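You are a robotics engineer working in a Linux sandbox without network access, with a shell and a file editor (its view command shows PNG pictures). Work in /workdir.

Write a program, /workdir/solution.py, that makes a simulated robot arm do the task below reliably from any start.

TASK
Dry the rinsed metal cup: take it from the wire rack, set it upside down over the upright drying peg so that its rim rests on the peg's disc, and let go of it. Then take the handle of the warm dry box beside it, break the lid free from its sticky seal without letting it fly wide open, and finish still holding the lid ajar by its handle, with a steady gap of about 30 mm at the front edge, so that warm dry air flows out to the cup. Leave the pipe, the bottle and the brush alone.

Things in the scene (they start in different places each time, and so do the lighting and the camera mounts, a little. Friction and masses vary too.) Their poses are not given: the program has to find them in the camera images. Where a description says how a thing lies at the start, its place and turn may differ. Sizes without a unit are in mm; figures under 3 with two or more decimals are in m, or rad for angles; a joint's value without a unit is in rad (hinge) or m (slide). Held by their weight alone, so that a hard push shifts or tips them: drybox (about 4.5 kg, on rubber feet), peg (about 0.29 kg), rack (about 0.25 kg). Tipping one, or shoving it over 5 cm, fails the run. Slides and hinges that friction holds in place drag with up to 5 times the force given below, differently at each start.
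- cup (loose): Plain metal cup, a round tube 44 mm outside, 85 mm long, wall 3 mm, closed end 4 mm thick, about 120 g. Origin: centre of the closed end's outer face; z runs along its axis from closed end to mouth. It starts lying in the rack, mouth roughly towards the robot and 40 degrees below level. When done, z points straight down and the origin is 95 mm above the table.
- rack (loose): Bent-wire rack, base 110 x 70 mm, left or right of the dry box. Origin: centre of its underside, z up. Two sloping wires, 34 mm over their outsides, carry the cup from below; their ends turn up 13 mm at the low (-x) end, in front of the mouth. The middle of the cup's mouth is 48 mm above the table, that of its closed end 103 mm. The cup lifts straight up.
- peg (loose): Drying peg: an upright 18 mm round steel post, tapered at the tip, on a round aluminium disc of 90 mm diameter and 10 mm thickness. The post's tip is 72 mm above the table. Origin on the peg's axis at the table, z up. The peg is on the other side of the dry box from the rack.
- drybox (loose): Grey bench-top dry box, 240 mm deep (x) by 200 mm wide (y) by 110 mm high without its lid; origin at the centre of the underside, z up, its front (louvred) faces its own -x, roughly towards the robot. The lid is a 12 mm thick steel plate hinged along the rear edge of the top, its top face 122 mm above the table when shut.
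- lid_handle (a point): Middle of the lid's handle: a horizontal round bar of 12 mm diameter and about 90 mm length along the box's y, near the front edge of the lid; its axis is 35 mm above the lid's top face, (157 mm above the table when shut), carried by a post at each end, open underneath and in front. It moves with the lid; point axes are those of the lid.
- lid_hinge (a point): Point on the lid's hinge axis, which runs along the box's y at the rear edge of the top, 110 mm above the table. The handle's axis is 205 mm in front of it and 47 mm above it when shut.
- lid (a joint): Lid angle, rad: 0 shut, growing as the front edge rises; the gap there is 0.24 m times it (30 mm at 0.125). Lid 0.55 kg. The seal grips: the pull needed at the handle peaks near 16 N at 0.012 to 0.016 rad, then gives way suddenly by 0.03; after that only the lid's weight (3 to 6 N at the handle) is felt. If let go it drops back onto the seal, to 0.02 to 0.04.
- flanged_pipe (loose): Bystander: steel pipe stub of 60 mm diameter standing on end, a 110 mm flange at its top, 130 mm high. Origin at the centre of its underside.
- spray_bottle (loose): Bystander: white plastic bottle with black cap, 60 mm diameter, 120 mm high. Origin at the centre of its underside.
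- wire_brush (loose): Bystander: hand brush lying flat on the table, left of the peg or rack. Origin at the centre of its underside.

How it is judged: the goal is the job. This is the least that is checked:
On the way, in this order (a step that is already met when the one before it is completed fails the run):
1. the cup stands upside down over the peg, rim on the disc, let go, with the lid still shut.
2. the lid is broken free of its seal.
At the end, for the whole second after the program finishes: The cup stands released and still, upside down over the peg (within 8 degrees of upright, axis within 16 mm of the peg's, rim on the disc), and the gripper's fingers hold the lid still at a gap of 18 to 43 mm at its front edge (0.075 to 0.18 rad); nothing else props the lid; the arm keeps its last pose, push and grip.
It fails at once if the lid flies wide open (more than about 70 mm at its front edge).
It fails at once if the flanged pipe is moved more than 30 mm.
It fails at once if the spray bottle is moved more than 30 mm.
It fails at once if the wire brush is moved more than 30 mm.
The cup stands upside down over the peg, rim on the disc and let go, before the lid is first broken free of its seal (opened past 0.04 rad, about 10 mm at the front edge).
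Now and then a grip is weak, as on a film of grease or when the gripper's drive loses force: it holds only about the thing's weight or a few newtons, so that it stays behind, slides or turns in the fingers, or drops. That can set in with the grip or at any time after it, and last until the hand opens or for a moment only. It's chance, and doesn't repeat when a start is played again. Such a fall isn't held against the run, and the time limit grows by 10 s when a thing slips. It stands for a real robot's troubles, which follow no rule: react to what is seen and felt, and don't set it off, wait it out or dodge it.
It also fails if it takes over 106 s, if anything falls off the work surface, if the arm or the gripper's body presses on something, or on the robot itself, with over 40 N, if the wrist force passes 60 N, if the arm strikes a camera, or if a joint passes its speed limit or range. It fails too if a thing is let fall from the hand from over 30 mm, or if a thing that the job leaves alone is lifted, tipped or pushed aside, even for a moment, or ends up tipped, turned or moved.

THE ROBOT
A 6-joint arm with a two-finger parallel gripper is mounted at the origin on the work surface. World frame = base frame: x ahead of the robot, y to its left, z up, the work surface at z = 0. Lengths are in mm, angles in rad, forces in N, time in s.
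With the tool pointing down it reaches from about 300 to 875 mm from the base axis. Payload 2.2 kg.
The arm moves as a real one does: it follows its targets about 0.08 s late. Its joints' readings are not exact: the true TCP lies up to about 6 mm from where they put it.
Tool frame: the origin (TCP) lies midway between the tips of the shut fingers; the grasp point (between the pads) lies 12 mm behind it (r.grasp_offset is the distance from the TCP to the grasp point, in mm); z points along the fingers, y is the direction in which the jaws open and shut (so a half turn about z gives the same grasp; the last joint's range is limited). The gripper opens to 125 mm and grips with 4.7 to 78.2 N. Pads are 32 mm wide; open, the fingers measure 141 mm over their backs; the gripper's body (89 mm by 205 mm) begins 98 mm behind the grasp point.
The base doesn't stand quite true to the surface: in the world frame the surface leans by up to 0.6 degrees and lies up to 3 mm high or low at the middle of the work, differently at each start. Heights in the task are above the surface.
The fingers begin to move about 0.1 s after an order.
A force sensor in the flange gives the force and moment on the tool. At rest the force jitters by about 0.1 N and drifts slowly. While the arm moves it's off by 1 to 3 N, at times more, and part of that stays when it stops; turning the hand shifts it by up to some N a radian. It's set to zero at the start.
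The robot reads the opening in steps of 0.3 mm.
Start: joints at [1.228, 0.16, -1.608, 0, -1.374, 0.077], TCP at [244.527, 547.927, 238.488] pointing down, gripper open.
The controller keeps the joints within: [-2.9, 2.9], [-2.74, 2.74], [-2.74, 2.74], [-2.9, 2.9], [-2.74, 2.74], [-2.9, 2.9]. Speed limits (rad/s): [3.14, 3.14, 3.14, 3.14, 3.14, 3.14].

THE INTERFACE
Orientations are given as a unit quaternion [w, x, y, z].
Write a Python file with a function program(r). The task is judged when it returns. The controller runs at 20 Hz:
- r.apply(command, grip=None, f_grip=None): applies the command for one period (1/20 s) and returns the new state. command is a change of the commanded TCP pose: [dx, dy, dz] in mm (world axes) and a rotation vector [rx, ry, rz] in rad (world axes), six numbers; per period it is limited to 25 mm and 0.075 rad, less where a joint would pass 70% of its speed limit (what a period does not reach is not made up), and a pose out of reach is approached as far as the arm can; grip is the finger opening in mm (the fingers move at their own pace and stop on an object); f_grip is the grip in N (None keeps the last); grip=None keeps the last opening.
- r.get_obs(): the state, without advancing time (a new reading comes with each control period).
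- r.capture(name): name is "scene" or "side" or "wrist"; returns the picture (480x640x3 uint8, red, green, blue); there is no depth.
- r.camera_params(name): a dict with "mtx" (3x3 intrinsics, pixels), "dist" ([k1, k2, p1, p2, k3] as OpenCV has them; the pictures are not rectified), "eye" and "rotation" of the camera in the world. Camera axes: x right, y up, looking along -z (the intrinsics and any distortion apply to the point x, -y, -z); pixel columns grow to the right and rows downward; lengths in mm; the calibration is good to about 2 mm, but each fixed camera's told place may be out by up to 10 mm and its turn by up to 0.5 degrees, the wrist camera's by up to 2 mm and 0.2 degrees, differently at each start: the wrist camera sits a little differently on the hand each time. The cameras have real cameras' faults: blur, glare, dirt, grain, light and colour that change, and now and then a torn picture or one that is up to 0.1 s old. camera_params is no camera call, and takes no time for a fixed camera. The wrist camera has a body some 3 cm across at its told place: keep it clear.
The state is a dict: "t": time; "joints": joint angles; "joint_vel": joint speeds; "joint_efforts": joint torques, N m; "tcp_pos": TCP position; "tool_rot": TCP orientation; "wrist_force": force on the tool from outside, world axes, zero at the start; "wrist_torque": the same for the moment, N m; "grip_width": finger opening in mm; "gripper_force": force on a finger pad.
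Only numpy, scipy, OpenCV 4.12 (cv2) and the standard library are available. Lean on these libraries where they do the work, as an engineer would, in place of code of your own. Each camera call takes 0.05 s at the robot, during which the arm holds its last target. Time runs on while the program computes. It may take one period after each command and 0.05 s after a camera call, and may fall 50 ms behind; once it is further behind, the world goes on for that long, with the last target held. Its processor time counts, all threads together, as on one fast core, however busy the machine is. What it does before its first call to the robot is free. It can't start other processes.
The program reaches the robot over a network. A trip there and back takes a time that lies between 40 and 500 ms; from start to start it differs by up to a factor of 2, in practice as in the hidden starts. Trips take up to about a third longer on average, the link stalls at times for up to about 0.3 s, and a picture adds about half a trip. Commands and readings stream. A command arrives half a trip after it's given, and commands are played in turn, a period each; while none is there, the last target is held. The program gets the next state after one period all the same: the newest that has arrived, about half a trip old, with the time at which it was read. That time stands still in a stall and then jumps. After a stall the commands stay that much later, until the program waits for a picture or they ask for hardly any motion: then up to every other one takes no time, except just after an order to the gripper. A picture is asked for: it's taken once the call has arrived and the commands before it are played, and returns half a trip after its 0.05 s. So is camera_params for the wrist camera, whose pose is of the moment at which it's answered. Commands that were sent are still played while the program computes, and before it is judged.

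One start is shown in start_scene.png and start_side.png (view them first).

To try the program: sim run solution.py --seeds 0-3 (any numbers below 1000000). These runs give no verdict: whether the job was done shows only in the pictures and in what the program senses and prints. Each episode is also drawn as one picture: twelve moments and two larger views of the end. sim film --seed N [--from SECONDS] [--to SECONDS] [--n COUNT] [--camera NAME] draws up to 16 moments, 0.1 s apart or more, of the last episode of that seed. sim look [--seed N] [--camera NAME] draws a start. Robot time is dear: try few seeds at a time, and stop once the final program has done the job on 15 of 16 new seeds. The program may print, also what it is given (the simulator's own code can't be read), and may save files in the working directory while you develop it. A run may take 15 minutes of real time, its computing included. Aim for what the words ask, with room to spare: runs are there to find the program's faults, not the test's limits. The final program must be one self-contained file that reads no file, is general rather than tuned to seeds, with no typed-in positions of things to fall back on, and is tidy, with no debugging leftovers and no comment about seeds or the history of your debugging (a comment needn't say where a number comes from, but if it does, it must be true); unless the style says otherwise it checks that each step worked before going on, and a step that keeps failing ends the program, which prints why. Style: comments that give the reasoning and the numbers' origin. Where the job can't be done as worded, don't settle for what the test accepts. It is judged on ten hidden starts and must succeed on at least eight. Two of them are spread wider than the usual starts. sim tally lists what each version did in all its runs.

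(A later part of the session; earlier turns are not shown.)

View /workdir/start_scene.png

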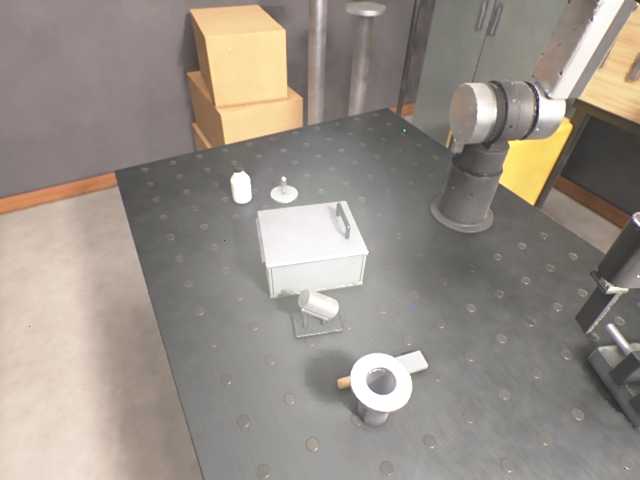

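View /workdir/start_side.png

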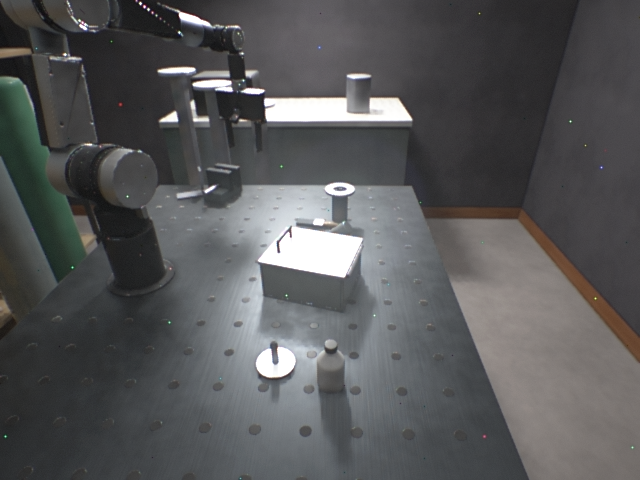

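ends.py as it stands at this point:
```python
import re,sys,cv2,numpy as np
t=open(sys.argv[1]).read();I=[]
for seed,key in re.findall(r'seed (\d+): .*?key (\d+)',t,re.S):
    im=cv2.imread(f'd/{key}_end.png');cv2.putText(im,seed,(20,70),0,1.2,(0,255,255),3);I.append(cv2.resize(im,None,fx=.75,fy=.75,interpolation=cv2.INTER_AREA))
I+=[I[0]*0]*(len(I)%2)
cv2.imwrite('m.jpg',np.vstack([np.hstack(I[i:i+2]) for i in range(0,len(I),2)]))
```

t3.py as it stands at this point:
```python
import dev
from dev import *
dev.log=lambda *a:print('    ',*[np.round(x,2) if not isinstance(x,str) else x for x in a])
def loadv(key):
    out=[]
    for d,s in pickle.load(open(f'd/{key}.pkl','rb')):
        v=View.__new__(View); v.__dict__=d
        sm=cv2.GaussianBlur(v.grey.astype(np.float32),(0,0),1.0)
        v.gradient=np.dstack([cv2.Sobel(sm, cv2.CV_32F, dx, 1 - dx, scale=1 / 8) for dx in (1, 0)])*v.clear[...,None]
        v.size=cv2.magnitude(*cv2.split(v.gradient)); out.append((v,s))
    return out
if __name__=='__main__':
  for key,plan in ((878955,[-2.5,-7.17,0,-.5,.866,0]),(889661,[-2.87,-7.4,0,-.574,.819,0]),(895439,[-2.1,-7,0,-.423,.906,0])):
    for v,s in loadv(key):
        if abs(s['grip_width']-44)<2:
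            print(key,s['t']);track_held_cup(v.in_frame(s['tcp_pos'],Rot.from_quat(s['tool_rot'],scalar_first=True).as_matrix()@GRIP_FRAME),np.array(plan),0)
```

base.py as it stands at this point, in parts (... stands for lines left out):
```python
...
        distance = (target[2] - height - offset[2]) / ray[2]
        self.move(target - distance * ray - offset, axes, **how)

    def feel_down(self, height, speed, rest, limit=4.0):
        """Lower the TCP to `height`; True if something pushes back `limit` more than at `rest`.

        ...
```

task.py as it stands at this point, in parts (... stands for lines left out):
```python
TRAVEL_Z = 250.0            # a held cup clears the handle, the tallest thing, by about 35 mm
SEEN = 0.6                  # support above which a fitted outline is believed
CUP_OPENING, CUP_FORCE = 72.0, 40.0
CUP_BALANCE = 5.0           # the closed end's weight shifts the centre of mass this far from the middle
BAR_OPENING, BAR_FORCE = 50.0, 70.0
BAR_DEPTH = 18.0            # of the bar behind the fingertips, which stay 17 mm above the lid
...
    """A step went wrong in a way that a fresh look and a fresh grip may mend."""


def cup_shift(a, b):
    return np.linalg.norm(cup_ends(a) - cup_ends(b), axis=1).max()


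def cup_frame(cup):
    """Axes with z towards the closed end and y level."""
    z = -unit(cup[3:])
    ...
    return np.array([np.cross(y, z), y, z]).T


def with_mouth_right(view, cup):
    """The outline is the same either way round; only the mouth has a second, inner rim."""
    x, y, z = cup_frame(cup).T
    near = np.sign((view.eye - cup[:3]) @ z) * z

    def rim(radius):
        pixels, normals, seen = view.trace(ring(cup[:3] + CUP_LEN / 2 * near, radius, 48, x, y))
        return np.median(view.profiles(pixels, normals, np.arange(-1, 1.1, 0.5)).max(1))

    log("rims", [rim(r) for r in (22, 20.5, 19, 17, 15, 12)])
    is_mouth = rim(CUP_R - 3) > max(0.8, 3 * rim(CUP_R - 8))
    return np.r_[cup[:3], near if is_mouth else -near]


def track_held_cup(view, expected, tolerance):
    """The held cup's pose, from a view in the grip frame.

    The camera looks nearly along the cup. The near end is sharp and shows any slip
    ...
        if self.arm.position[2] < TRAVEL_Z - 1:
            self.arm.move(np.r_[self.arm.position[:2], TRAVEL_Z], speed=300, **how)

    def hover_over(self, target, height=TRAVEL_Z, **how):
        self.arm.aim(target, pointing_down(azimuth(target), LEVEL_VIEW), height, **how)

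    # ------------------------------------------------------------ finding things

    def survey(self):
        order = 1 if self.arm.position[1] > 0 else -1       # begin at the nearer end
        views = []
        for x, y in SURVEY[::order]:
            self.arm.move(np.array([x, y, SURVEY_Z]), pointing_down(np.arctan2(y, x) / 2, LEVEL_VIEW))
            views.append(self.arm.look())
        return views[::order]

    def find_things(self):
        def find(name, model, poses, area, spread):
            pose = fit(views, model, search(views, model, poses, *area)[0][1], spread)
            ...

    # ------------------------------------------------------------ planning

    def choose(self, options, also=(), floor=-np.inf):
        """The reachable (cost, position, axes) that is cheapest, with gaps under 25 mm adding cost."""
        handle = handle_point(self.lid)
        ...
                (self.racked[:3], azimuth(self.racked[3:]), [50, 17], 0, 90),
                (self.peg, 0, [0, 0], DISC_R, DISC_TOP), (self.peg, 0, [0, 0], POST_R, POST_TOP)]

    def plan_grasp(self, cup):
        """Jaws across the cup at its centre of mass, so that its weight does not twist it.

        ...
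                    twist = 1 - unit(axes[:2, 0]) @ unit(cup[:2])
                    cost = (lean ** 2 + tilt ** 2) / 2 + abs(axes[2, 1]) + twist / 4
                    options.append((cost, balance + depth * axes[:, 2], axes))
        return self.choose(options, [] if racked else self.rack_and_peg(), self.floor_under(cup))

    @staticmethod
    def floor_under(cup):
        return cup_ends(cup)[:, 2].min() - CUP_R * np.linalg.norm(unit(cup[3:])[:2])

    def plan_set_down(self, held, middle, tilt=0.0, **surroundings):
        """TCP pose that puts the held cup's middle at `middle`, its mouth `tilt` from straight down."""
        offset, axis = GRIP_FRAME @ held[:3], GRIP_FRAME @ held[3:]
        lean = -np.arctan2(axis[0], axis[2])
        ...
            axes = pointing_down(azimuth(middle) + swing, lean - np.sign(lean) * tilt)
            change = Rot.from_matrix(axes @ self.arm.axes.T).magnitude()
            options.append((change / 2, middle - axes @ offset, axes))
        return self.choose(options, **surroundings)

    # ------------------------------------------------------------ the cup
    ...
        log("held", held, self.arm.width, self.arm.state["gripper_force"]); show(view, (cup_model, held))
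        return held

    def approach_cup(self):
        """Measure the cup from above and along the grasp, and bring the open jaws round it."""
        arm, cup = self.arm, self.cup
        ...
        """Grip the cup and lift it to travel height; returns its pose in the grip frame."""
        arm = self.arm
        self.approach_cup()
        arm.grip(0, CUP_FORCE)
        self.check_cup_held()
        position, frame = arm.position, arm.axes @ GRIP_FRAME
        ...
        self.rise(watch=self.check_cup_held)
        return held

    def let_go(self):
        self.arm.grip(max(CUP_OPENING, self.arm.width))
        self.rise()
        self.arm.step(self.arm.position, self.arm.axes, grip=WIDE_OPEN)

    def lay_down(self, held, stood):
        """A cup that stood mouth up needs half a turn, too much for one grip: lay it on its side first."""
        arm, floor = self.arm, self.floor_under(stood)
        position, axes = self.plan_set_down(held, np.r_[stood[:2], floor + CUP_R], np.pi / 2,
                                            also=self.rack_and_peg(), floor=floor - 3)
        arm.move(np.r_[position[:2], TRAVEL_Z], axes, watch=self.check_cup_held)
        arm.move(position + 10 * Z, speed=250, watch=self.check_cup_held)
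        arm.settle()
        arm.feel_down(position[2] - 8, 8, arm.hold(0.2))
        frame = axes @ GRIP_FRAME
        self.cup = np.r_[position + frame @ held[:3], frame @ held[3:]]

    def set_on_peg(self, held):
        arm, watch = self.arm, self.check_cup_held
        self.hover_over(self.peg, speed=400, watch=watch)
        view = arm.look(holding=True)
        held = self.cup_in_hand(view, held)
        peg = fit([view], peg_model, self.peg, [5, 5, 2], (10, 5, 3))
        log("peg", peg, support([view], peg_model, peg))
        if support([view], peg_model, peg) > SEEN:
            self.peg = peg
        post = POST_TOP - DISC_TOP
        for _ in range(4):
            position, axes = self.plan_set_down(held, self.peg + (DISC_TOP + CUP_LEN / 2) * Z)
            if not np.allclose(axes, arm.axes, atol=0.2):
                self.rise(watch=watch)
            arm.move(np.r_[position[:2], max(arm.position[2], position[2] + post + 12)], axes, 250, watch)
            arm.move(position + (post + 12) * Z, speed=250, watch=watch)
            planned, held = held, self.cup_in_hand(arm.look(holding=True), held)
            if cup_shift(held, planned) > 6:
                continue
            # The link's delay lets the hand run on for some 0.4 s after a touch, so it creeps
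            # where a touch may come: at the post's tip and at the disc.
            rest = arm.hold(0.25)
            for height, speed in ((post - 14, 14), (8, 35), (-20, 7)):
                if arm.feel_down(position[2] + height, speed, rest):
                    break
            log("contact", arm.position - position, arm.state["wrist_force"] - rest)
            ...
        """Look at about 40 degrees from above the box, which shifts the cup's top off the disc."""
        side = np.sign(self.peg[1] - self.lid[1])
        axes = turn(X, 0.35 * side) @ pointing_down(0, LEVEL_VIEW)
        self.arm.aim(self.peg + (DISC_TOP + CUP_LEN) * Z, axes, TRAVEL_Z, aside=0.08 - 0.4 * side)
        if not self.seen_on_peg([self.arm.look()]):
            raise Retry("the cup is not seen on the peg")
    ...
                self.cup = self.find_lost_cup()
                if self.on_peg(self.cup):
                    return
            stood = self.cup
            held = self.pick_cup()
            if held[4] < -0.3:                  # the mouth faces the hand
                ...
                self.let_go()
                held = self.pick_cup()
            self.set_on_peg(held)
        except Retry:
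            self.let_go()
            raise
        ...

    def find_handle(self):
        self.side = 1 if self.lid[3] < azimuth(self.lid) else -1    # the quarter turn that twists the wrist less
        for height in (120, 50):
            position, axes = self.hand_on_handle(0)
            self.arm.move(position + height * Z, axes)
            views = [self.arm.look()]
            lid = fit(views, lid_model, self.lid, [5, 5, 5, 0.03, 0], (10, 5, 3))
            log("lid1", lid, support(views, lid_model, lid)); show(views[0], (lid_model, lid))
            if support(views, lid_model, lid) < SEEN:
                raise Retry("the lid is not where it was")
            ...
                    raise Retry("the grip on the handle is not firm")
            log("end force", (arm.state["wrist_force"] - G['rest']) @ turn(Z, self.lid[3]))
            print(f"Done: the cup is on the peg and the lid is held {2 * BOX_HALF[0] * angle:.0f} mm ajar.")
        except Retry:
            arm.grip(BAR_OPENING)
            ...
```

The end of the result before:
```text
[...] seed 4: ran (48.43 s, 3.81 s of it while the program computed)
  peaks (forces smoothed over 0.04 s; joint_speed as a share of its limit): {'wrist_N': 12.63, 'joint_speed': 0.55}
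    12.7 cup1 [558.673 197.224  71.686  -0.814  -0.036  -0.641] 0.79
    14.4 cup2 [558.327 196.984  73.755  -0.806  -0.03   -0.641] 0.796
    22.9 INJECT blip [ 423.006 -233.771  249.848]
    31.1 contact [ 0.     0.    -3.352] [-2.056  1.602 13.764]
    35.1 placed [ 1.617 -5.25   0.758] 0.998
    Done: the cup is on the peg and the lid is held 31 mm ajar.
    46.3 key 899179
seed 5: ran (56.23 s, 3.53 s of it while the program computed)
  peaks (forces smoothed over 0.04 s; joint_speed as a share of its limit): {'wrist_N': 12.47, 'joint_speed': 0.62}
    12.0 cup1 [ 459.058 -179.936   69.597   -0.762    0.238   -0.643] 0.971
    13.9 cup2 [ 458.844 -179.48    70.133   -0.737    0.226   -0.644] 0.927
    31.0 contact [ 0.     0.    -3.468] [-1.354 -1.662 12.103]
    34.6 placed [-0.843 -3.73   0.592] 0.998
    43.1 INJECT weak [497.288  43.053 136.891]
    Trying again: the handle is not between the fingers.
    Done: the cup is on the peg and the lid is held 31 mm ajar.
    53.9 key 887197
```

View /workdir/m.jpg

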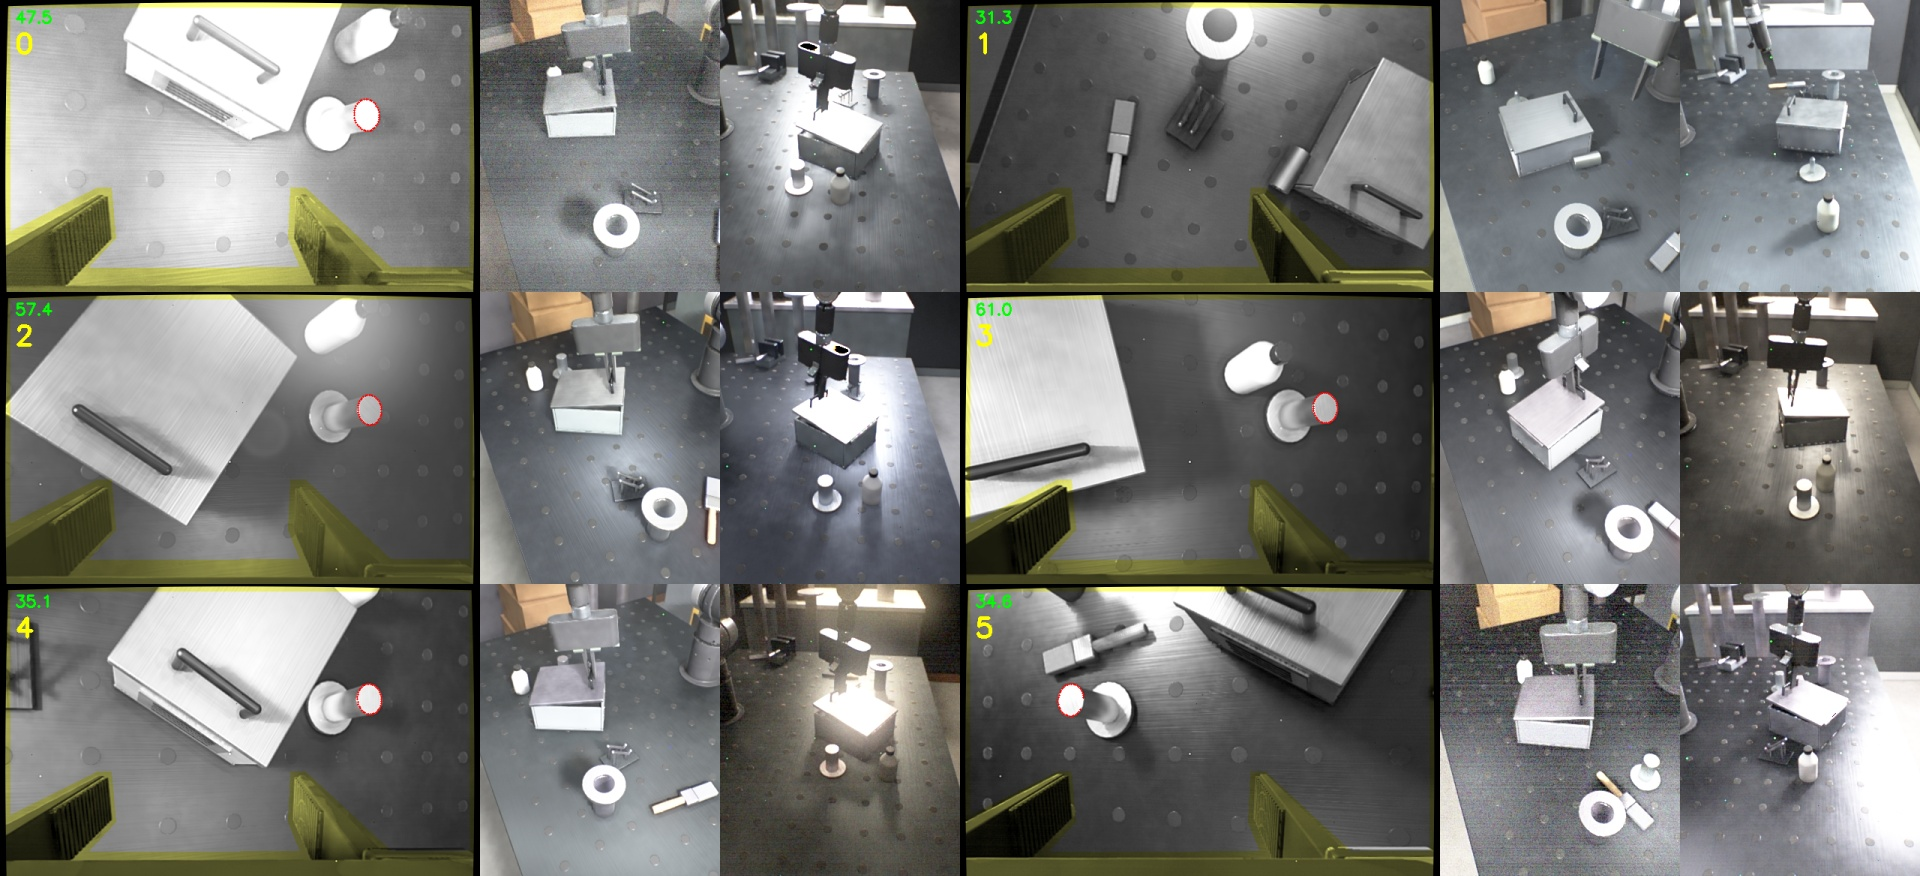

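```bash
cd /workdir; python3 - <<'E'
def rep(a,b):
    global s
    assert a in s,a
    s=s.replace(a,b)
def block(a,b,new):
    global s
    i=s.index(a); j=s.index(b,i); s=s[:i]+new+s[j:]
s=open('base.py').read()
block("    def aim(","    def feel_down",'''    def vantage(self, target, axes, height, aside=-0.08):
        """The TCP pose at `height` in whose picture `target` shows above the fingers.

        `aside` is the slope of the line of sight to the right; the default is between the fingers.
        """
        ray = axes @ [-0.02, aside, 1]
        offset = axes @ self.camera_at
        distance = (target[2] - height - offset[2]) / ray[2]
        return target - distance * ray - offset, axes

''')
open('base.py','w').write(s)
s=open('task.py').read()
rep("self.arm.aim(target, pointing_down(azimuth(target), LEVEL_VIEW), height, **how)","self.arm.move(*self.arm.vantage(target, pointing_down(azimuth(target), lean), height), **how)")
rep('''    def hover_over(self, target, height=TRAVEL_Z, **how):
''','''    def hover_over(self, target, height=TRAVEL_Z, **how):
        lean = np.interp(np.linalg.norm(target[:2]), [280, 400], [-0.2, LEVEL_VIEW])    # keeps the wrist off the base
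''')
rep("self.arm.aim(self.peg + (DISC_TOP + CUP_LEN) * Z, axes, TRAVEL_Z, aside=0.08 - 0.4 * side)","self.arm.move(*self.arm.vantage(self.peg + (DISC_TOP + CUP_LEN) * Z, axes, TRAVEL_Z, -0.4 * side))")
rep('''def cup_shift''','''class NoRoom(Retry):
    """No hand pose for the purpose is both within reach and clear of the surroundings."""


def cup_shift''')
block("    def choose(","    def plan_grasp",'''    def obstacles(self, floor=None):
        """Prisms round the tall things; for a cup astray on `floor`, round the rack and peg too."""
        handle, rack_yaw = handle_point(self.lid), azimuth(self.racked[3:])
        prisms = [(handle, self.lid[3], [0, BAR_LEN / 2], BAR_R, handle[2] + BAR_R),
                  (self.pipe, 0, [0, 0], PIPE_R, PIPE_TOP), (self.bottle, 0, [0, 0], BOTTLE_R, BOTTLE_TOP)]
        if floor is None or floor < LID_TOP - 15:       # otherwise the lid is the floor
            prisms.append((self.lid[:3], self.lid[3], BOX_HALF, LID_OVERHANG, LID_TOP + self.lid[2]))
        if floor is not None:
            prisms += [(self.racked[:3], rack_yaw, [55, 35], 0, RACK_BASE_TOP),
                       (self.racked[:3], rack_yaw, [45, 17], 0, RACK_CUP_Z),
                       (self.peg, 0, [0, 0], DISC_R, DISC_TOP), (self.peg, 0, [0, 0], POST_R, POST_TOP)]
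        return prisms

    def choose(self, options, floor=None, opening=CUP_OPENING):
        """The reachable (cost, position, axes) that is cheapest, with gaps under 25 mm adding cost."""
        hand, obstacles, rated = hand_points(opening), self.obstacles(floor), []
        for cost, position, axes in options:
            points = position + hand @ axes.T
            room = clearance(points, obstacles)
            if room > 4 and (floor is None or points[:, 2].min() > floor + 3):
                rated.append((cost + max(0, 25 - room) / 10, position, axes))
        for _, position, axes in sorted(rated, key=lambda option: option[0]):
            if all(inverse(np.r_[position[:2], z], axes, 0.12) is not None for z in (position[2], TRAVEL_Z)):
                log("choose", _, clearance(position + hand @ axes.T, obstacles), position, inverse(position, axes))
                return position, axes
        raise NoRoom("there is no room for the hand")

''')
block("        return self.choose(options, [] if racked","    def plan_set_down",'''        return self.choose(options, None if racked else floor_under(cup))

    def plan_end_grasp(self, cup):
        """Jaws on the two ends of a lying cup, which takes no room beside it."""
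        options = []
        for yaw in azimuth(cup[3:]) + np.array([0, np.pi]):
            for lean in np.linspace(-0.6, 0.6, 7):
                axes = pointing_down(yaw, lean)
                options += [(lean ** 2 + abs(off) / 10 - np.cos(yaw - azimuth(cup)) / 4,
                             cup[:3] + 5 * axes[:, 2] + off * heading(yaw), axes) for off in (-6, 0, 6)]
        return self.choose(options, floor_under(cup), END_OPENING)

    def roomy_spot(self, cup):
        """Where the middle of the lying cup should go: close by, in easy reach, with room for the hand."""
        floor = floor_under(cup)
        floor = self.lid[2] if floor > LID_TOP - 15 else floor
        obstacles, steps = self.obstacles(floor), np.arange(-280, 281, 35)

        def merit(spot):
            return (min(clearance(spot[None], obstacles), 125) - np.linalg.norm(spot[:2] - cup[:2]) / 4
                    - max(0, abs(np.linalg.norm(spot[:2]) - 500) - 80))

        return max((np.array([cup[0] + x, cup[1] + y, floor + CUP_R]) for x in steps for y in steps), key=merit)

''')
rep("tilt=0.0, **surroundings","tilt=0.0, floor=None"); rep("options, **surroundings","options, floor")
rep('''def cup_frame(cup)''','''def floor_under(cup):
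    return cup_ends(cup)[:, 2].min() - CUP_R * np.linalg.norm(unit(cup[3:])[:2])


def cup_frame(cup)''')
block("    def approach_cup","        arm.grip(0, CUP_FORCE)",'''    def measure_cup(self):
        """Refine the cup's pose from two close pictures: from above, and slantwise at one end."""
        arm, cup = self.arm, self.cup
        racked = self.in_rack(cup)
        spread = [5, 5, 5, 0.05, 0.05, 0.01 if racked else 0.05]
        height = max(200, cup[2] + 100)
        self.hover_over(cup[:3], height)
        views = [arm.look()]
        if not racked:                          # it may have rolled on since the survey
            poses = [np.r_[cup[:3], turn(Z, angle) @ cup[3:]] for angle in np.linspace(-0.3, 0.3, 7)]
            cup = search(views, cup_model, poses, cup[:2] - 60, cup[:2] + 59, step=2, tile=20)[0][1]
        cup = fit(views, cup_model, cup, spread, (8, 5, 3))
        log("cup1", cup, support(views, cup_model, cup))
        if racked:
            position, axes = self.plan_grasp(cup)
            arm.move(position + 110 * Z, axes)
        else:
            arm.move(*self.choose([(-4 * abs(heading(yaw) @ cup[3:]) - np.cos(yaw - azimuth(cup)) / 2 + 4 * lean,
                                    *arm.vantage(cup[:3], pointing_down(yaw, lean), height))
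                                   for yaw in np.arange(24) * np.pi / 12 for lean in (-0.7, -0.5)]))
        views.append(arm.look())
        cup = fit(views, cup_model, cup, spread, (8, 5, 3))
        log("cup2", cup, support(views, cup_model, cup))
        for v in views: show(v, (cup_model, cup))
        if support(views, cup_model, cup) < SEEN - 0.1:
            self.cup = None
            raise Retry("the cup is not where it was")
        self.cup = cup if racked else with_mouth_right(views[1], cup)

    def reach_for_cup(self, position, axes, opening):
        arm = self.arm
        arm.step(arm.position, arm.axes, grip=opening)
        arm.move(np.r_[position[:2], arm.position[2]], axes)
        arm.grip(opening)
        arm.move(position, speed=150)
        arm.settle()

    def pick_cup(self):
        """Grip the cup, test the grip and lift it to travel height; returns its pose in the grip frame."""
        arm = self.arm
        self.reach_for_cup(*self.plan_grasp(self.cup), CUP_OPENING)
''')
block("    def let_go","    def set_on_peg",'''    def let_go(self):
        self.arm.grip(CUP_OPENING if self.arm.width < CUP_OPENING + 3 else END_OPENING)
        self.rise()
        self.arm.step(self.arm.position, self.arm.axes, grip=WIDE_OPEN)

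    def put_down(self, held, position, axes):
        """Lower the held cup onto the table at the given TCP pose, let go and measure it again."""
        arm, frame = self.arm, axes @ GRIP_FRAME
        arm.move(np.r_[position[:2], TRAVEL_Z], axes)
        arm.move(position + 10 * Z, speed=300)
        arm.settle()
        arm.feel_down(position[2] - 10, 10, arm.hold(0.2))
        self.cup = np.r_[position + frame @ held[:3], frame @ held[3:]]
        self.let_go()
        self.measure_cup()

    def move_cup_clear(self):
        """A cup that has rolled against something is first carried into the open by its ends."""
        arm, cup = self.arm, self.cup
        if abs(unit(cup[3:])[2]) > 0.3:
            raise NoRoom("there is no room for the hand")
        position, axes = self.plan_end_grasp(cup)
        frame, spot = axes @ GRIP_FRAME, self.roomy_spot(cup)
        swings = [(abs(angle), turn(Z, angle)) for angle in np.linspace(-1.5, 1.5, 7)]
        goal = self.choose([(cost, spot + swing @ (position - cup[:3]), swing @ axes) for cost, swing in swings],
                           spot[2] - CUP_R, END_OPENING)
        self.reach_for_cup(position, axes, END_OPENING)
        arm.grip(0, CUP_FORCE)
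        self.cup = None
        if abs(arm.width - CUP_LEN) > 6:
            raise Retry("the cup's ends are not between the fingers")
        self.rise()
        self.put_down(np.r_[(cup[:3] - position) @ frame, unit(cup[3:]) @ frame], *goal)

    def lay_cup_down(self):
        """A cup standing mouth up needs half a turn, too much for one grip: lay it on its side first."""
        spot = self.roomy_spot(self.cup)
        held = self.pick_cup()
        self.put_down(held, *self.plan_set_down(held, spot, np.pi / 2, spot[2] - CUP_R - 3))

''')
block("            stood = self.cup","        except Retry:",'''            self.measure_cup()
            try:
                self.plan_grasp(self.cup)
            except NoRoom:
                self.move_cup_clear()
            if self.cup[5] > 0.7:
                self.lay_cup_down()
            self.set_on_peg(self.pick_cup())
''')
block("def with_mouth_right","def track_held_cup",'''def with_mouth_right(view, cup):
    """The outline is the same either way round; only the mouth has a second, inner rim."""
    seen = fit([view], cup_model, cup, [2, 2, 1, 0.02, 0.02, 0.02], (3, 2))
    x, y, z = cup_frame(seen).T
    near = np.sign((view.eye - cup[:3]) @ z) * z

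    def rim(radius):
        pixels, normals, _ = view.trace(ring(seen[:3] + CUP_LEN / 2 * near, radius, 48, x, y))
        return np.median(view.profiles(pixels, normals, np.arange(-1, 1.1, 0.5)).max(1))

    log("rims", [rim(r) for r in (25, 23.5, 22, 20.5, 19, 17, 14)]); G.setdefault('rims',[]).append((len(RAW)-1,cup))
    is_mouth = rim(CUP_R - 3) > max(0.8, 3 * rim(CUP_R - 8))
    return np.r_[cup[:3], unit(cup[3:]) * np.sign(cup[3:] @ near) * (1 if is_mouth else -1)]


''')
block("        for height in (120, 50):","            log(\"lid1\"",'''        views = []
        for height in (120, 50):
            position, axes = self.hand_on_handle(0)
            self.arm.move(position + height * Z, axes)
            views.append(self.arm.look())
            lid = fit(views, lid_model, self.lid, [5, 5, 2, 0.03, 0], (8, 5, 3))
''')
rep("CUP_BALANCE = 5.0","END_OPENING = 110.0         # for taking the cup by its ends\nCUP_BALANCE = 5.0")
open('task.py','w').write(s)
s=open('devtail.py').read()
rep("        S=SHOTS+","        import time\n        for i,c in G.get('rims',[]): pickle.dump([({k:x for k,x in RAW[i][0].items() if k not in('gradient','size')},c)],open(f'/workdir/d/rim_{key}_{int(c[0])}_{int(c[1])}.pkl','wb'))\n        S=SHOTS+")
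open('devtail.py','w').write(s)
E
echo 'PLAN={1:(1,55,"drop"),6:(1,75,"drop"),7:(1,60,"drop"),8:(1,100,"drop"),9:(1,125,"drop"),10:(1,78,"drop")}' > plan.py
cat base.py task.py devtail.py > dev.py; cat dev.py inject.py plan.py > devf.py; (sim run devf.py --seeds 1; sim run devf.py --seeds 6-10) > f.txt; grep -E "^seed.*:.*\(|peaks|Trying|Stopped|Done|Error|turned|contact|key|INJ|rims|cup[2]|File" f.txt; python3 ends.py f.txt
cat > t4.py <<'E'
from t3 import *
import glob
I=[]
for f in sorted(glob.glob('d/rim_*.pkl')):
    v,c=loadv(f[2:-4])[0]; print(len(I),f); r=with_mouth_right(v,c); m=r[3:]@(v.eye-c[:3])>0
    im=cv2.resize(cv2.getRectSubPix(v.grey,(150,150),tuple(v.project(c[:3]))),None,fx=2,fy=2,interpolation=cv2.INTER_CUBIC)
    cv2.putText(im,f'{len(I)} '+('mouth' if m else 'closed'),(5,20),0,.7,255,2);I.append(im)
I+=[I[0]*0]*(-len(I)%5)
cv2.imwrite('r.png',np.vstack([np.hstack(I[i:i+5]) for i in range(0,len(I),5)]))
E
python3 t4.py
```

View /workdir/m.jpg

View /workdir/r.png

```text
seed 1: stopped at 106.01 s: out of time (106.01 s, 9.46 s of it while the program computed)
  peaks (forces smoothed over 0.04 s; joint_speed as a share of its limit): {'wrist_N': 8.06, 'joint_speed': 0.4}
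    16.3 cup2 [558.15  368.674  70.943  -0.758   0.165  -0.642] 0.877
    22.6 INJECT drop [560.241 369.149 171.248]
    Trying again: the cup is not between the fingers.
    41.4 cup2 [540.269 492.179  20.747   0.756   0.642   0.005] 0.789
    41.4 rims [0.79  2.536 4.632 5.624 4.334 1.823 0.15 ]
    Trying again: the cup's ends are not between the fingers.
    67.6 cup2 [541.066 491.479  20.281   0.752   0.643   0.003] 0.797
    67.6 rims [0.811 2.811 4.599 4.947 4.362 1.555 0.225]
    Trying again: the cup's ends are not between the fingers.
    93.7 cup2 [541.866 490.796  20.468   0.756   0.664   0.002] 0.794
    93.7 rims [0.744 3.208 5.072 6.1   3.713 1.794 0.2  ]
    Trying again: the cup's ends are not between the fingers.
seed 6: ran (104.7 s, 11.76 s of it while the program computed)
  peaks (forces smoothed over 0.04 s; joint_speed as a share of its limit): {'wrist_N': 35.16, 'joint_speed': 0.35}
    14.7 cup2 [ 492.116 -403.094   74.734   -0.784   -0.015   -0.642] 0.674
    22.0 INJECT drop [ 480.572 -340.67   250.653]
    Trying again: the cup is not between the fingers.
    37.8 cup2 [469.513 -73.818 144.754   0.707   0.706  -0.009] 0.751
    37.8 rims [0.9   1.833 2.353 1.484 0.464 0.356 0.195]
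    Trying again: the cup's ends are not between the fingers.
    57.4 cup2 [472.735 -77.318 145.152   0.585   0.818   0.004] 0.661
    57.4 rims [1.824 2.728 3.419 1.874 0.674 0.238 0.283]
    Trying again: the cup's ends are not between the fingers.
    77.3 cup2 [470.021 -75.858 143.707   0.617   0.804   0.016] 0.722
    77.3 rims [1.727 2.275 2.76  1.793 0.357 0.244 0.257]
    Trying again: the cup's ends are not between the fingers.
    97.0 cup2 [469.993 -75.593 142.606   0.615   0.792   0.029] 0.694
    97.0 rims [1.416 2.266 2.506 1.847 0.489 0.179 0.157]
    Stopped: the cup's ends are not between the fingers, after 5 tries.
    102.2 key 887128
seed 7: ran (97.07 s, 12.64 s of it while the program computed)
  peaks (forces smoothed over 0.04 s; joint_speed as a share of its limit): {'wrist_N': 8.69, 'joint_speed': 0.51}
    14.1 cup2 [457.544 259.517  75.566  -0.663   0.436  -0.642] 0.787
    20.0 INJECT drop [455.287 242.626 249.565]
    Trying again: the cup is not between the fingers.
    33.7 cup2 [348.15  -46.498  21.029  -0.928   0.357   0.036] 0.908
    33.7 rims [ 2.028  7.235 10.481 13.108 13.04   4.315  0.191]
    Trying again: the cup's ends are not between the fingers.
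    52.3 cup2 [348.096 -46.908  20.882  -0.93    0.356   0.04 ] 0.911
    52.3 rims [ 2.257  7.092 10.018 12.705 11.818  4.575  0.165]
    Trying again: the cup's ends are not between the fingers.
    70.6 cup2 [347.859 -47.208  20.924  -0.927   0.354   0.04 ] 0.914
    70.6 rims [ 2.172  6.995 10.739 13.985 13.23   4.283  0.16 ]
    Trying again: the cup's ends are not between the fingers.
    88.8 cup2 [347.667 -47.55   20.839  -0.929   0.354   0.04 ] 0.914
    88.8 rims [ 2.389  7.729 11.122 13.284 12.365  4.624  0.186]
    Stopped: the cup's ends are not between the fingers, after 5 tries.
    95.0 key 868370
seed 8: ran (101.57 s, 6.72 s of it while the program computed)
  peaks (forces smoothed over 0.04 s; joint_speed as a share of its limit): {'wrist_N': 16.16, 'joint_speed': 0.5}
    15.0 cup2 [ 495.723 -225.344   71.973   -0.793   -0.116   -0.641] 0.967
    24.1 INJECT drop [520.008 197.584 249.807]
    Trying again: the cup is not between the fingers.
    41.1 cup2 [522.249 203.181  39.904  -0.006  -0.008  -1.   ] 0.951
    41.1 rims [ 3.104 17.265 19.126 15.265  3.012  0.122  0.068]
    63.7 cup2 [459.993 234.495  19.979   0.301   0.953  -0.02 ] 0.902
    63.7 rims [1.84  2.383 2.909 2.835 1.637 0.82  0.492]
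    80.8 contact [ 0.     0.    60.379] [-1.878  0.338 13.366]
    86.5 contact [ 0.     0.    60.347] [-2.5   -1.095 14.076]
    92.1 contact [ 0.     0.    60.386] [-1.714 -0.575 13.115]
    97.6 contact [ 0.     0.    60.354] [-2.118 -0.523 13.986]
    Stopped: the cup does not go over the peg.
    99.2 key 917075
seed 9: ran (42.28 s, 3.54 s of it while the program computed)
  peaks (forces smoothed over 0.04 s; joint_speed as a share of its limit): {'wrist_N': 16.35, 'joint_speed': 0.51}
    12.3 cup2 [ 391.566 -368.222   73.825   -0.762    0.2     -0.644] 0.763
    21.8 INJECT drop [496.104 227.178 217.857]
    Trying again: the cup is not between the fingers.
    Done: the cup is on the peg and the lid is held 28 mm ajar.
    40.3 key 889124
seed 10: ran (70.18 s, 5.89 s of it while the program computed)
  peaks (forces smoothed over 0.04 s; joint_speed as a share of its limit): {'wrist_N': 15.39, 'joint_speed': 0.49}
    14.6 cup2 [467.916 167.889  74.633  -0.74    0.329  -0.643] 0.682
    21.4 INJECT drop [440.378 -96.572 251.944]
    Trying again: the cup is not between the fingers.
    36.2 cup2 [ 356.775 -335.584   22.526    0.445    0.89    -0.015] 0.86
    36.2 rims [1.093 2.958 3.851 3.862 2.037 0.161 0.078]
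    52.2 contact [ 0.     0.    60.138] [ 1.536 -2.331 15.456]
    57.1 contact [ 0.     0.    59.534] [ 1.442 -1.892 15.428]
    62.0 contact [ 0.     0.    59.435] [ 1.181 -2.24  16.794]
    66.9 contact [ 0.     0.    59.375] [ 1.552 -2.431 16.427]
    Stopped: the cup does not go over the peg.
    68.1 key 887301
0 d/rim_868370_347_-47.pkl
     rims [ 2.39  7.73 11.12 13.28 12.36  4.62  0.19]
1 d/rim_868370_348_-46.pkl
     rims [ 2.26  7.09 10.02 12.7  11.82  4.58  0.16]
2 d/rim_887128_469_-73.pkl
     rims [0.9  1.83 2.35 1.48 0.46 0.36 0.19]
3 d/rim_887128_469_-75.pkl
     rims [1.42 2.27 2.51 1.85 0.49 0.18 0.16]
4 d/rim_887128_470_-75.pkl
     rims [1.73 2.27 2.76 1.79 0.36 0.24 0.26]
5 d/rim_887128_472_-77.pkl
     rims [1.82 2.73 3.42 1.87 0.67 0.24 0.28]
6 d/rim_887301_356_-335.pkl
     rims [1.09 2.96 3.85 3.86 2.04 0.16 0.08]
7 d/rim_917075_459_234.pkl
     rims [1.84 2.38 2.91 2.83 1.64 0.82 0.49]
8 d/rim_917075_522_203.pkl
     rims [ 3.1  17.26 19.13 15.26  3.01  0.12  0.07]
```

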